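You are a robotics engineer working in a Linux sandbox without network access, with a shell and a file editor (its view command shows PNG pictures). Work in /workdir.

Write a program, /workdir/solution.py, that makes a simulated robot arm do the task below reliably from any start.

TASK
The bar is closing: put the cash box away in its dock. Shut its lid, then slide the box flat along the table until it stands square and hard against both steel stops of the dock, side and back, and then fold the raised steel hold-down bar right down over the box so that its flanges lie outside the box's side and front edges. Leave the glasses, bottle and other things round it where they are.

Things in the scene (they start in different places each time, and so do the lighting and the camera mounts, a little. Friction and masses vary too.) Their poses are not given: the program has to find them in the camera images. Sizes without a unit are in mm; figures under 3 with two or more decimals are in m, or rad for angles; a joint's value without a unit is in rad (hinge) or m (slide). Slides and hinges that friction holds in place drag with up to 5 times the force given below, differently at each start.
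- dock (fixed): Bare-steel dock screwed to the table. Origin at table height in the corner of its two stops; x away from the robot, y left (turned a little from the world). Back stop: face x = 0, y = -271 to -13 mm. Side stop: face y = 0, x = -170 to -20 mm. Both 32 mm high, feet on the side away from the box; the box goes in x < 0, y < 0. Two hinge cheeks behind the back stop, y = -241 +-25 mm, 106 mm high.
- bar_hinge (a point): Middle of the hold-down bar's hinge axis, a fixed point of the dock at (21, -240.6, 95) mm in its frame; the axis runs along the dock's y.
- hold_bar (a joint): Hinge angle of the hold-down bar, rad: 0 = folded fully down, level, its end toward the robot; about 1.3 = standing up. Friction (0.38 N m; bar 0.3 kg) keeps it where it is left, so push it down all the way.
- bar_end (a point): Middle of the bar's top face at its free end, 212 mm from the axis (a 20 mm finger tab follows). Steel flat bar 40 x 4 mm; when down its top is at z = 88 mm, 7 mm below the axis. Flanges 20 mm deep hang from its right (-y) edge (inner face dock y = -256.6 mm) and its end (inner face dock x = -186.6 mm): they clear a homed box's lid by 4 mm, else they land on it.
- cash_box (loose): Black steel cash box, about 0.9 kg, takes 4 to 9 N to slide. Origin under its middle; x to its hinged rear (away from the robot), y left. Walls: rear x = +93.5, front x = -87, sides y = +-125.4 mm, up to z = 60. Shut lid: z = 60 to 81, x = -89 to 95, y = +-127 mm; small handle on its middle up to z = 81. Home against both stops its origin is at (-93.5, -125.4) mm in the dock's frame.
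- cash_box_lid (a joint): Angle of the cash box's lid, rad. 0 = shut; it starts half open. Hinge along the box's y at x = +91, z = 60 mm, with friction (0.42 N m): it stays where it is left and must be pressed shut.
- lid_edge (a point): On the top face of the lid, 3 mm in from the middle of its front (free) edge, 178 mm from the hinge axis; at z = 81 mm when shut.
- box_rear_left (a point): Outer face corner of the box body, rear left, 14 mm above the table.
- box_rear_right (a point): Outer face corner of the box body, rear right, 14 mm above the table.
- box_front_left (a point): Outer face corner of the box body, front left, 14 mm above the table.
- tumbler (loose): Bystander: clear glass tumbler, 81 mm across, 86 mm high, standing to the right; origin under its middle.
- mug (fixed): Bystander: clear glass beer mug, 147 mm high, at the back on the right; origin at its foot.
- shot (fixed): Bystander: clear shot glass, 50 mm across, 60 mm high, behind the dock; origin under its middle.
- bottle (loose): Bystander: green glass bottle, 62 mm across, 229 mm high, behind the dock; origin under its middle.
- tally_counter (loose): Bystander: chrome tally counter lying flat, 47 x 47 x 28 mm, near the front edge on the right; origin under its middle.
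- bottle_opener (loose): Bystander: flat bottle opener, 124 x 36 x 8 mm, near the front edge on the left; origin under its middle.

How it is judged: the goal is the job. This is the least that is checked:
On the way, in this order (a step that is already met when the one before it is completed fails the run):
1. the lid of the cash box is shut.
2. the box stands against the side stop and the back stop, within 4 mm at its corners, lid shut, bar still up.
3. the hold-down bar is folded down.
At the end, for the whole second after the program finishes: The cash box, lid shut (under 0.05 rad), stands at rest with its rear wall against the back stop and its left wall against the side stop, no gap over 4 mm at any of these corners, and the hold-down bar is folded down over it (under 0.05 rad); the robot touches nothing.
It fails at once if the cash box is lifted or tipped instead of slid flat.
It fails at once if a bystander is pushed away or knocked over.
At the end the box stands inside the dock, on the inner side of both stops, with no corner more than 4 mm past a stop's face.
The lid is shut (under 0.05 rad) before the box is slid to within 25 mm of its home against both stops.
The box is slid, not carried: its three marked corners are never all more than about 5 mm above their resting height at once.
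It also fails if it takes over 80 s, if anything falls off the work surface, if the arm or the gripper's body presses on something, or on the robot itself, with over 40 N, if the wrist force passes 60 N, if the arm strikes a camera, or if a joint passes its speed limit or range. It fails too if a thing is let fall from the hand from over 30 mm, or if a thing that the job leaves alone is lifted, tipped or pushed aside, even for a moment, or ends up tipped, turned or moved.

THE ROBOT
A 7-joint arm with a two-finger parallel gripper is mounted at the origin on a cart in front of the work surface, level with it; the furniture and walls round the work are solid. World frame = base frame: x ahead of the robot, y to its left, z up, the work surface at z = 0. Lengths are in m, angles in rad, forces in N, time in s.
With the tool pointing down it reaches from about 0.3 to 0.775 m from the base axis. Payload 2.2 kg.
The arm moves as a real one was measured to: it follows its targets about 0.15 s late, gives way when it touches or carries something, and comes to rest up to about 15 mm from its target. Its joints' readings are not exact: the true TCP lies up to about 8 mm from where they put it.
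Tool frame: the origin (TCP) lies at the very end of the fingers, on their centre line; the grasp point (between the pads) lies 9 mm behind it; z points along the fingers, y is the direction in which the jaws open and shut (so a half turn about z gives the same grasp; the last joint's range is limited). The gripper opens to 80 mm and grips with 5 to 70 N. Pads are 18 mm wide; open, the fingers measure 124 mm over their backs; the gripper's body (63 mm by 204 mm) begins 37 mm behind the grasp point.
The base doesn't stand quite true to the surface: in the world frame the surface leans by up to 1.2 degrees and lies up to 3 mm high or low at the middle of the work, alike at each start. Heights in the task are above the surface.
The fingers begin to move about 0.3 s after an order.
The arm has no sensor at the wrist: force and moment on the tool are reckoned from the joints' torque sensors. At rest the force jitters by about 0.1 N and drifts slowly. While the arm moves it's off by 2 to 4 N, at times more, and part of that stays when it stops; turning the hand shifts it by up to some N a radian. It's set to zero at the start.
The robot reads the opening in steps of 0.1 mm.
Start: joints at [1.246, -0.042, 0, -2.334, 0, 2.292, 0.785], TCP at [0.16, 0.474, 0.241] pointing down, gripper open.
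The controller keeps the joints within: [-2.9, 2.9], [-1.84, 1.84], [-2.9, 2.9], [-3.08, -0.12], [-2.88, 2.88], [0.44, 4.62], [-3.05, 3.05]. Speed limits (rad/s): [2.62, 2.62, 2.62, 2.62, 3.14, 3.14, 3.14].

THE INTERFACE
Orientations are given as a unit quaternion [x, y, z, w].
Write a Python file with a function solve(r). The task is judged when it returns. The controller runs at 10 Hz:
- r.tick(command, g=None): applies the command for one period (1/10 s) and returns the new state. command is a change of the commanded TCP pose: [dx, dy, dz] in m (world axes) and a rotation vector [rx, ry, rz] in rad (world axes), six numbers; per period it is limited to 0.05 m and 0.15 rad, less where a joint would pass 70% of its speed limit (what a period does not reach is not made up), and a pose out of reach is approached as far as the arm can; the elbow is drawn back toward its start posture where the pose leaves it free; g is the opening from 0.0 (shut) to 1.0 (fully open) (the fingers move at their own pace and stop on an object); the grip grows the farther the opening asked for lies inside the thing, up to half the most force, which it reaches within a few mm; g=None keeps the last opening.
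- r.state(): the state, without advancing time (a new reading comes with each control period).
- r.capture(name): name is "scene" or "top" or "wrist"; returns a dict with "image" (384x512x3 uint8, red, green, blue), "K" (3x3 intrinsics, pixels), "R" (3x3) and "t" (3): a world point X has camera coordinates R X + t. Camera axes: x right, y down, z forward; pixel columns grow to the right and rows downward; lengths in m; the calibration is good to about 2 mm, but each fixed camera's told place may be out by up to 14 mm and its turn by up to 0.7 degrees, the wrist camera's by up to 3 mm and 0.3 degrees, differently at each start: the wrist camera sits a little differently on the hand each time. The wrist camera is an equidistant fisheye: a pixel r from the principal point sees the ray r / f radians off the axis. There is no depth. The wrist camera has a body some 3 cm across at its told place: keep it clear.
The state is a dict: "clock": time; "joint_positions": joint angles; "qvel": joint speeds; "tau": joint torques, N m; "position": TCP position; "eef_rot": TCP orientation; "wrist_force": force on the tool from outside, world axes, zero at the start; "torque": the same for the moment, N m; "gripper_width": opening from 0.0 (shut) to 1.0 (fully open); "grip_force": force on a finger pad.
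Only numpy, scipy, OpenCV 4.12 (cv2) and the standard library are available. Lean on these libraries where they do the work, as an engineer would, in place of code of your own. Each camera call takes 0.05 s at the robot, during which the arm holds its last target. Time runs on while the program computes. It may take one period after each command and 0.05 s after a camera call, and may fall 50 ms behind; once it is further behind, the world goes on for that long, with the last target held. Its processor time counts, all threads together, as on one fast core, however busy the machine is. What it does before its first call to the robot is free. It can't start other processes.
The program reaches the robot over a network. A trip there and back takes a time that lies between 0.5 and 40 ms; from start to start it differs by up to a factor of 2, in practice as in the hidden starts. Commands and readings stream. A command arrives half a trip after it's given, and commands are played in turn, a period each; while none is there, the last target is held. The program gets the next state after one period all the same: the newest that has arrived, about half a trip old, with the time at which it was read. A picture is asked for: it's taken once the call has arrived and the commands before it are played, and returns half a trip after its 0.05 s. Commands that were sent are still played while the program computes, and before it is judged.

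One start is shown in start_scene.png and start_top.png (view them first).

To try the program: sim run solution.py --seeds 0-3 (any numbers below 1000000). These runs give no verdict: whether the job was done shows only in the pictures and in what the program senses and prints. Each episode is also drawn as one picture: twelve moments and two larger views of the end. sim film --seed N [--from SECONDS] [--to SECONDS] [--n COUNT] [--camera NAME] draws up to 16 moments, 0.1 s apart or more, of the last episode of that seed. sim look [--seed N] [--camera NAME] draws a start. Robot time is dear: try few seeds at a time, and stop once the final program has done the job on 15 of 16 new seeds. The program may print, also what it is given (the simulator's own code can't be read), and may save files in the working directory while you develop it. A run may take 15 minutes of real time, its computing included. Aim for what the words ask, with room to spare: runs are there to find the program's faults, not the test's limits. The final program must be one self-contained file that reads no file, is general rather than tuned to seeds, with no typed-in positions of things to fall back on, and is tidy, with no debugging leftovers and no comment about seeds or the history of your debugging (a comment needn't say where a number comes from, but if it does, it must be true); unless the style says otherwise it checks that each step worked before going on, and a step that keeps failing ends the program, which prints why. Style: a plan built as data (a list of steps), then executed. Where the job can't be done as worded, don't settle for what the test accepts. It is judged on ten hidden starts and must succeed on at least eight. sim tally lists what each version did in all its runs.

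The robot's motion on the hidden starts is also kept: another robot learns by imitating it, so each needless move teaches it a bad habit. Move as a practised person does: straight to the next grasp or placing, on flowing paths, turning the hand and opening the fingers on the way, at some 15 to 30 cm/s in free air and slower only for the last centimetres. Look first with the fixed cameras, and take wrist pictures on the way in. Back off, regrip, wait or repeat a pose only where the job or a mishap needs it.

View /workdir/start_scene.png

View /workdir/start_top.png

```bash
cd /workdir; ls -la; sim --help; nproc; python3 -c "import sys; print(sys.version)"; python3 -c "import matplotlib, PIL"
```

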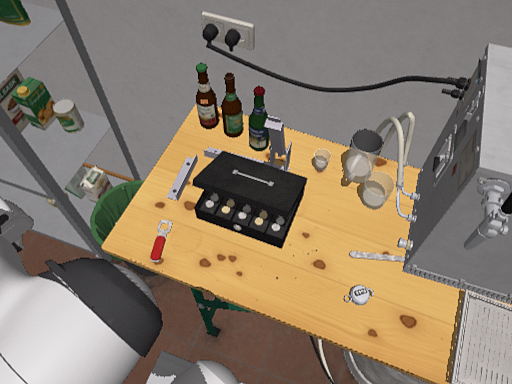

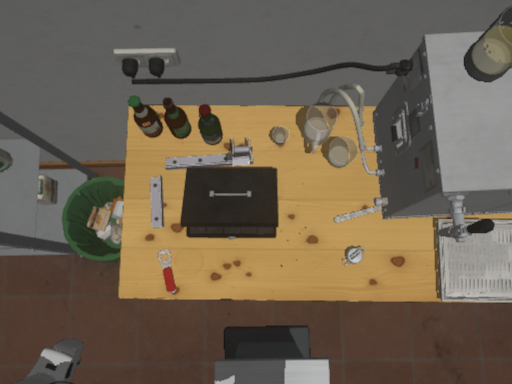

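```text
total 536
drwxr-xr-x  3 agent agent   4096 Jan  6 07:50 .
drwxr-xr-x 23 root  root    4096 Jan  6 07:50 ..
drwxr-xr-x  2 agent agent   4096 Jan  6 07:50 pics
-rw-r--r--  1 agent agent 318893 Jan  1  1970 start_scene.png
-rw-r--r--  1 agent agent 213338 Jan  1  1970 start_top.png
usage: sim [-h] {run,look,film,tally} ...

positional arguments:
  {run,look,film,tally}

options:
  -h, --help            show this help message and exit
4
3.13.15 (main, Aug  5 2026, 12:25:43) [GCC 15.3.0]
Traceback (most recent call last):
  File "<string>", line 1, in <module>
    import matplotlib, PIL
ModuleNotFoundError: No module named 'matplotlib'
```

```bash
cd /workdir; for c in run look film tally; do sim $c --help; done; ls pics; python3 -c "
import cv2
for n in ['scene','top']:
    im=cv2.imread(f'start_{n}.png'); print(im.shape)
    c=im[50:290,110:400] if n=='scene' else im[90:300,110:380]
    cv2.imwrite(f'/tmp/{n}.png',cv2.resize(c,None,fx=4,fy=4,interpolation=cv2.INTER_CUBIC))
"
```

View /tmp/scene.png

View /tmp/top.png

```text
usage: sim run [-h] [--seeds SEEDS] [--film] program

positional arguments:
  program

options:
  -h, --help     show this help message and exit
  --seeds SEEDS
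  --film
usage: sim look [-h] [--seed SEED] [--camera CAMERA]

options:
  -h, --help       show this help message and exit
  --seed SEED
  --camera CAMERA
usage: sim film [-h] [--seed SEED] [--from START] [--to STOP] [--n N]
                [--camera CAMERA]

options:
  -h, --help       show this help message and exit
  --seed SEED
  --from START
  --to STOP
  --n N
  --camera CAMERA
usage: sim tally [-h] [program]

positional arguments:
  program

options:
  -h, --help  show this help message and exit
(384, 512, 3)
(384, 512, 3)
```

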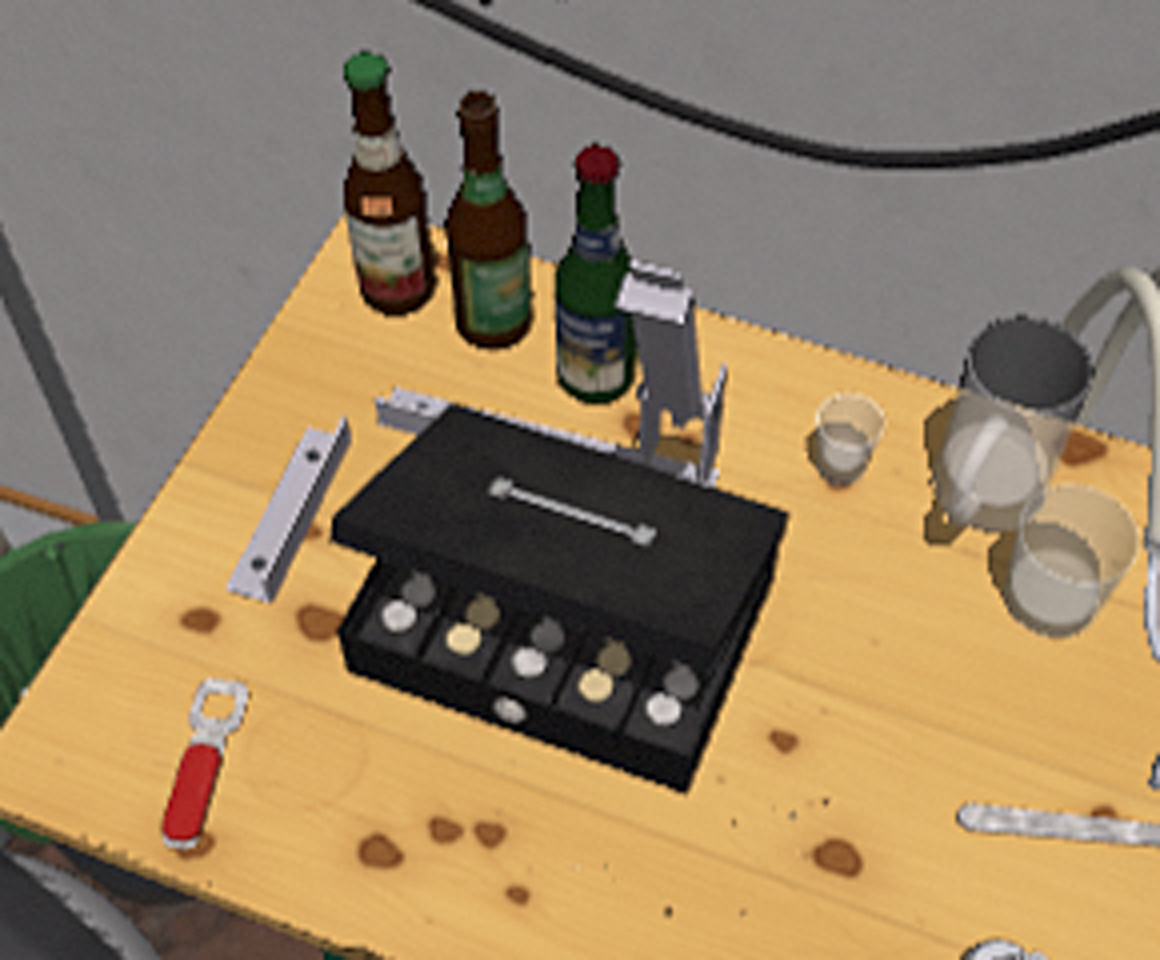

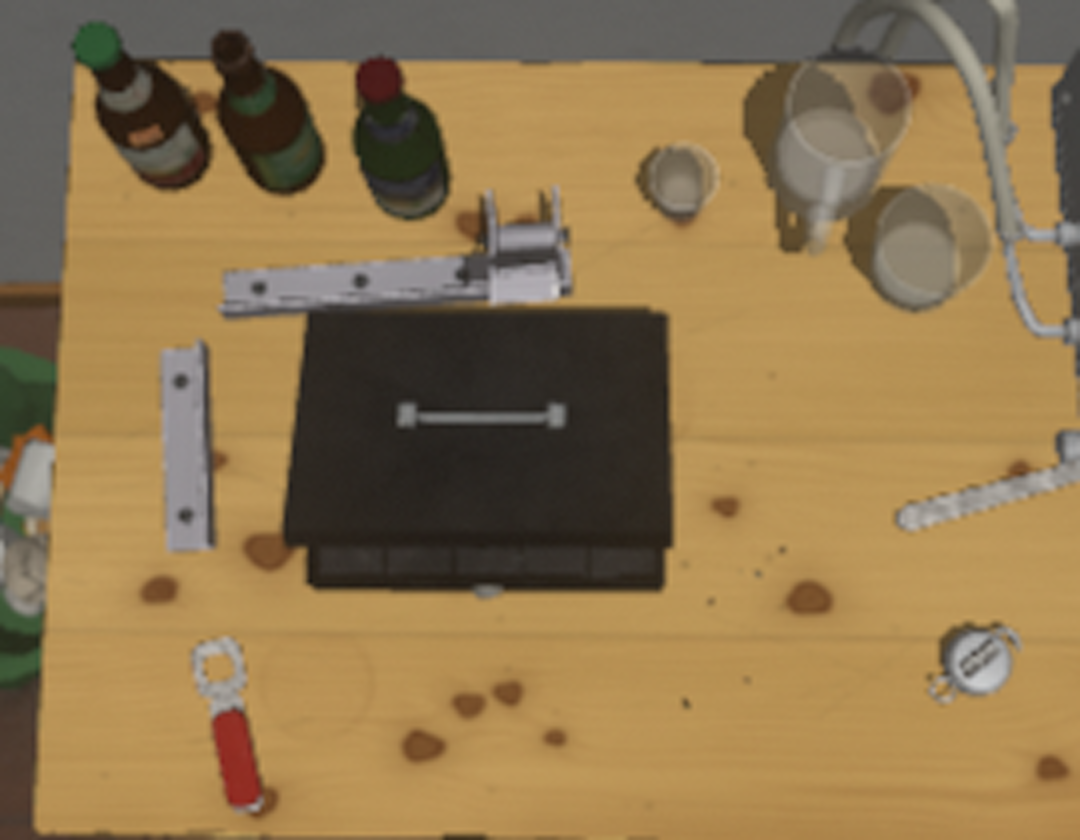

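```bash
cd /workdir; mkdir -p dev data; cat > dev/grab.py <<'E'
import pickle, time, os, numpy as np
def solve(r):
    d={n:r.capture(n) for n in ['scene','top','wrist']}
    d['state']=r.state()
    k=len([f for f in os.listdir('/workdir/data') if f.startswith('g')])
    fn=f"/workdir/data/g_{int(d['top']['image'].sum())}.pkl"
    pickle.dump(d,open(fn,'wb'))
    print(fn)
    np.set_printoptions(precision=4,suppress=True)
    for n in ['scene','top','wrist']:
        c=d[n]; print(n,np.array(c['K']).ravel(),np.array(c['R']).ravel(),-np.array(c['R']).T@np.array(c['t']))
    print(d['state'])
E
time sim run dev/grab.py --seeds 0-7; ls data pics; sim tally
```

```text
seed 0: ran (1.47 s)
  peaks (forces smoothed over 0.04 s; joint_speed as a share of its limit): {'wrist_N': 0.04, 'joint_speed': 0.0}
  printed:
    /workdir/data/g_56902744.pkl
    scene [425.7783   0.     263.3063   0.     425.7783 190.0376   0.       0.
       1.    ] [ 0.2743 -0.9615 -0.0183 -0.8272 -0.2262 -0.5144  0.4904  0.1562 -0.8574] [ 0.0214 -0.1394  1.0443]
    top [475.5072   0.     251.0984   0.     475.5072 198.9358   0.       0.
       1.    ] [-0.003  -0.9999  0.0113 -0.9882  0.0013 -0.1532  0.1531 -0.0116 -0.9881] [0.4077 0.0828 1.3815]
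    wrist [297.3186   0.     252.6084   0.     297.3186 191.5931   0.       0.
       1.    ] [ 0.9474 -0.3201  0.0019 -0.2988 -0.8823  0.3635 -0.1146 -0.345  -0.9316] [0.2074 0.5415 0.3324]
    {'clock': 0.1667, 'joint_positions': array([ 1.2459, -0.0383,  0.0001, -2.3336, -0.    ,  2.2925,  0.7854]), 'qvel': array([-0.0002, -0.0012, -0.0006, -0.0007,  0.    , -0.0001,  0.001 ]), 'tau': array([ -0.1663, -27.1543,  -0.2048,  21.2211,   0.4808,   2.4116,
            -0.0792]), 'position': array([0.1595, 0.4738, 0.2398]), 'eef_rot': array([ 0.8121,  0.5835, -0.0011,  0.0008]), 'wrist_force': array([ 0.1218, -0.0294,  0.0898]), 'torque': array([-0.0153,  0.0048,  0.0066]), 'grip_force': 0.0, 'gripper_width': 0.9997018633540373}
seed 1: ran (1.47 s)
  peaks (forces smoothed over 0.04 s; joint_speed as a share of its limit): {'wrist_N': 0.04, 'joint_speed': 0.0}
  printed:
    /workdir/data/g_56042743.pkl
    scene [425.7783   0.     263.3063   0.     425.7783 190.0376   0.       0.
       1.    ] [ 0.3057 -0.9521 -0.0003 -0.8059 -0.2586 -0.5326  0.507   0.1631 -0.8464] [ 0.041  -0.1188  1.0389]
    top [475.5072   0.     251.0984   0.     475.5072 198.9358   0.       0.
       1.    ] [-0.0188 -0.9998  0.0086 -0.9914  0.0175 -0.1297  0.1295 -0.011  -0.9915] [0.3975 0.0751 1.3708]
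    wrist [297.3186   0.     252.6084   0.     297.3186 191.5931   0.       0.
       1.    ] [ 0.9474 -0.3201  0.0019 -0.2988 -0.8823  0.3635 -0.1146 -0.345  -0.9316] [0.2074 0.5415 0.3324]
    {'clock': 0.175, 'joint_positions': array([ 1.2459, -0.0384,  0.0001, -2.3336,  0.    ,  2.2925,  0.7854]), 'qvel': array([-0.0006, -0.0009, -0.    ,  0.0001,  0.0008,  0.0008, -0.0001]), 'tau': array([ -0.1997, -27.1586,  -0.2282,  21.2135,   0.4814,   2.3941,
            -0.0709]), 'position': array([0.1595, 0.4738, 0.2398]), 'eef_rot': array([ 0.8121,  0.5835, -0.0011,  0.0008]), 'wrist_force': array([ 0.0235, -0.0864, -0.1056]), 'torque': array([-0.0031,  0.0032, -0.0013]), 'grip_force': 0.0, 'gripper_width': 0.9997018633540373}
seed 2: ran (1.47 s)
  peaks (forces smoothed over 0.04 s; joint_speed as a share of its limit): {'wrist_N': 0.04, 'joint_speed': 0.0}
  printed:
    /workdir/data/g_57622311.pkl
    scene [425.7783   0.     263.3063   0.     425.7783 190.0376   0.       0.
       1.    ] [ 0.3018 -0.9534 -0.0002 -0.8127 -0.2572 -0.5228  0.4984  0.1579 -0.8524] [ 0.0142 -0.1333  1.045 ]
    top [475.5072   0.     251.0984   0.     475.5072 198.9358   0.       0.
       1.    ] [-0.0304 -0.9995  0.0003 -0.9878  0.03   -0.1529  0.1528 -0.005  -0.9882] [0.3912 0.0641 1.4088]
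    wrist [297.3186   0.     252.6084   0.     297.3186 191.5931   0.       0.
       1.    ] [ 0.9474 -0.3201  0.0019 -0.2988 -0.8823  0.3635 -0.1146 -0.345  -0.9316] [0.2074 0.5415 0.3324]
    {'clock': 0.1667, 'joint_positions': array([ 1.2458, -0.0384,  0.0002, -2.3336, -0.    ,  2.2925,  0.7854]), 'qvel': array([-0.0003,  0.0016, -0.0002,  0.0001, -0.0007,  0.001 ,  0.0007]), 'tau': array([ -0.1704, -27.1746,  -0.208 ,  21.2509,   0.4709,   2.4146,
            -0.0858]), 'position': array([0.1595, 0.4738, 0.2398]), 'eef_rot': array([ 0.8121,  0.5835, -0.0011,  0.0008]), 'wrist_force': array([-0.0354, -0.0137, -0.0111]), 'torque': array([ 0.0151, -0.0033, -0.003 ]), 'grip_force': 0.0, 'gripper_width': 0.9997018633540373}
seed 3: ran (1.47 s)
  peaks (forces smoothed over 0.04 s; joint_speed as a share of its limit): {'wrist_N': 0.04, 'joint_speed': 0.0}
  printed:
    /workdir/data/g_56326926.pkl
    scene [425.7783   0.     263.3063   0.     425.7783 190.0376   0.       0.
       1.    ] [ 0.3515 -0.9359  0.0241 -0.793  -0.3113 -0.5237  0.4977  0.165  -0.8515] [ 0.0264 -0.1197  1.0496]
    top [475.5072   0.     251.0984   0.     475.5072 198.9358   0.       0.
       1.    ] [-0.012  -0.9999  0.0098 -0.9906  0.0106 -0.1366  0.1365 -0.0113 -0.9906] [0.4054 0.0641 1.4019]
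    wrist [297.3186   0.     252.6084   0.     297.3186 191.5931   0.       0.
       1.    ] [ 0.9474 -0.3201  0.0019 -0.2988 -0.8823  0.3635 -0.1146 -0.345  -0.9316] [0.2074 0.5415 0.3324]
    {'clock': 0.1667, 'joint_positions': array([ 1.2459, -0.0384,  0.0001, -2.3336, -0.    ,  2.2925,  0.7854]), 'qvel': array([-0.0007,  0.0004, -0.0004, -0.    , -0.0002,  0.0013, -0.0001]), 'tau': array([ -0.2158, -27.1674,  -0.2555,  21.239 ,   0.4788,   2.4133,
            -0.0778]), 'position': array([0.1595, 0.4738, 0.2398]), 'eef_rot': array([ 0.8121,  0.5835, -0.0011,  0.0008]), 'wrist_force': array([-0.1266, -0.0542, -0.0135]), 'torque': array([-0.005 ,  0.0065, -0.0007]), 'grip_force': 0.0, 'gripper_width': 0.9997018633540373}
seed 4: ran (1.47 s)
  peaks (forces smoothed over 0.04 s; joint_speed as a share of its limit): {'wrist_N': 0.04, 'joint_speed': 0.0}
  printed:
    /workdir/data/g_56691279.pkl
    scene [425.7783   0.     263.3063   0.     425.7783 190.0376   0.       0.
       1.    ] [ 0.2903 -0.9569  0.0088 -0.8235 -0.2545 -0.507   0.4874  0.14   -0.8619] [ 0.0322 -0.1112  1.0677]
    top [475.5072   0.     251.0984   0.     475.5072 198.9358   0.       0.
       1.    ] [-0.0378 -0.9992  0.0126 -0.9872  0.0354 -0.1556  0.155  -0.0183 -0.9877] [0.4013 0.072  1.3639]
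    wrist [297.3186   0.     252.6084   0.     297.3186 191.5931   0.       0.
       1.    ] [ 0.9474 -0.3201  0.0019 -0.2988 -0.8823  0.3635 -0.1146 -0.345  -0.9316] [0.2074 0.5415 0.3324]
    {'clock': 0.1667, 'joint_positions': array([ 1.2459, -0.0384,  0.0001, -2.3336, -0.    ,  2.2925,  0.7854]), 'qvel': array([-0.0011,  0.0004, -0.0009, -0.0002, -0.0006,  0.0011,  0.0005]), 'tau': array([ -0.132 , -27.1527,  -0.1793,  21.2062,   0.4916,   2.4033,
            -0.0767]), 'position': array([0.1595, 0.4738, 0.2398]), 'eef_rot': array([ 0.8121,  0.5835, -0.0011,  0.0008]), 'wrist_force': array([ 0.034 ,  0.0144, -0.0311]), 'torque': array([-0.0096, -0.0111,  0.0029]), 'grip_force': 0.0, 'gripper_width': 0.9997018633540373}
seed 5: ran (1.47 s)
  peaks (forces smoothed over 0.04 s; joint_speed as a share of its limit): {'wrist_N': 0.04, 'joint_speed': 0.0}
  printed:
    /workdir/data/g_55064189.pkl
    scene [425.7783   0.     263.3063   0.     425.7783 190.0376   0.       0.
       1.    ] [ 0.284  -0.9588  0.0022 -0.8059 -0.2399 -0.5413  0.5195  0.1519 -0.8408] [ 0.0321 -0.1067  1.0418]
    top [475.5072   0.     251.0984   0.     475.5072 198.9358   0.       0.
       1.    ] [-0.025  -0.9996  0.0108 -0.9864  0.0229 -0.1626  0.1623 -0.0147 -0.9866] [0.3785 0.0711 1.3965]
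    wrist [297.3186   0.     252.6084   0.     297.3186 191.5931   0.       0.
       1.    ] [ 0.9474 -0.3201  0.0019 -0.2988 -0.8823  0.3635 -0.1146 -0.345  -0.9316] [0.2074 0.5415 0.3324]
    {'clock': 0.175, 'joint_positions': array([ 1.2459, -0.0384,  0.0001, -2.3336, -0.    ,  2.2925,  0.7854]), 'qvel': array([-0.0004,  0.0002, -0.0007,  0.0006,  0.0007, -0.0001, -0.0008]), 'tau': array([ -0.18  , -27.1732,  -0.2215,  21.2401,   0.4841,   2.4247,
            -0.0635]), 'position': array([0.1596, 0.4738, 0.2398]), 'eef_rot': array([ 0.8121,  0.5835, -0.0011,  0.0008]), 'wrist_force': array([ 0.027 , -0.1378,  0.0223]), 'torque': array([-0.0282,  0.0049,  0.0212]), 'grip_force': 0.0, 'gripper_width': 0.9997018633540373}
seed 6: ran (1.47 s)
  peaks (forces smoothed over 0.04 s; joint_speed as a share of its limit): {'wrist_N': 0.04, 'joint_speed': 0.0}
  printed:
    /workdir/data/g_50564127.pkl
    scene [425.7783   0.     263.3063   0.     425.7783 190.0376   0.       0.
       1.    ] [ 0.2808 -0.9597 -0.0048 -0.8187 -0.237  -0.523   0.5008  0.1508 -0.8523] [ 0.0412 -0.1046  1.068 ]
    top [475.5072   0.     251.0984   0.     475.5072 198.9358   0.       0.
       1.    ] [ 0.0269 -0.9996  0.0125 -0.9885 -0.0284 -0.1483  0.1486 -0.0084 -0.9889] [0.3828 0.0544 1.4032]
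    wrist [297.3186   0.     252.6084   0.     297.3186 191.5931   0.       0.
       1.    ] [ 0.9474 -0.3201  0.0019 -0.2988 -0.8823  0.3635 -0.1146 -0.345  -0.9316] [0.2074 0.5415 0.3324]
    {'clock': 0.1667, 'joint_positions': array([ 1.2459, -0.0384,  0.0001, -2.3336,  0.    ,  2.2925,  0.7854]), 'qvel': array([-0.0003, -0.0002,  0.002 ,  0.0005, -0.    , -0.0007,  0.0002]), 'tau': array([ -0.1633, -27.1542,  -0.1978,  21.2237,   0.4804,   2.4209,
            -0.0835]), 'position': array([0.1595, 0.4738, 0.2398]), 'eef_rot': array([ 0.8121,  0.5835, -0.0011,  0.0008]), 'wrist_force': array([0.0591, 0.0688, 0.0987]), 'torque': array([-0.0223, -0.0002, -0.0006]), 'grip_force': 0.0, 'gripper_width': 0.9997018633540373}
seed 7: ran (1.47 s)
  peaks (forces smoothed over 0.04 s; joint_speed as a share of its limit): {'wrist_N': 0.04, 'joint_speed': 0.0}
  printed:
    /workdir/data/g_48673292.pkl
    scene [425.7783   0.     263.3063   0.     425.7783 190.0376   0.       0.
       1.    ] [ 0.2635 -0.9646 -0.0057 -0.8085 -0.2176 -0.5469  0.5263  0.1487 -0.8372] [ 0.0053 -0.1262  1.0362]
    top [475.5072   0.     251.0984   0.     475.5072 198.9358   0.       0.
       1.    ] [-0.0118 -0.9993  0.0349 -0.9895  0.0067 -0.1442  0.1439 -0.0363 -0.9889] [0.3968 0.0797 1.3695]
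    wrist [297.3186   0.     252.6084   0.     297.3186 191.5931   0.       0.
       1.    ] [ 0.9474 -0.3201  0.0019 -0.2988 -0.8823  0.3635 -0.1146 -0.345  -0.9316] [0.2074 0.5415 0.3324]
    {'clock': 0.1667, 'joint_positions': array([ 1.2459, -0.0384,  0.0001, -2.3336, -0.    ,  2.2925,  0.7854]), 'qvel': array([ 0.0001,  0.0015, -0.0005,  0.    , -0.0008,  0.0009, -0.0011]), 'tau': array([ -0.2162, -27.162 ,  -0.2495,  21.1873,   0.4721,   2.3886,
            -0.0827]), 'position': array([0.1595, 0.4738, 0.2398]), 'eef_rot': array([ 0.8121,  0.5835, -0.0011,  0.0008]), 'wrist_force': array([-0.093 , -0.0112,  0.022 ]), 'torque': array([ 0.0084, -0.0095, -0.0056]), 'grip_force': 0.0, 'gripper_width': 0.9997018633540373}
8 run
data:
g_48673292.pkl
g_50564127.pkl
g_55064189.pkl
g_56042743.pkl
g_56326926.pkl
g_56691279.pkl
g_56902744.pkl
g_57622311.pkl

pics:
version 1, dev/grab.py: 8 runs, on seeds 0-7; peak wrist force 0 N, highest fall 0 mm, largest shift of a thing to be left alone 0 mm
The program as it stands hasn't run.

real	0m15.953s
user	0m0.027s
sys	0m0.009s
```

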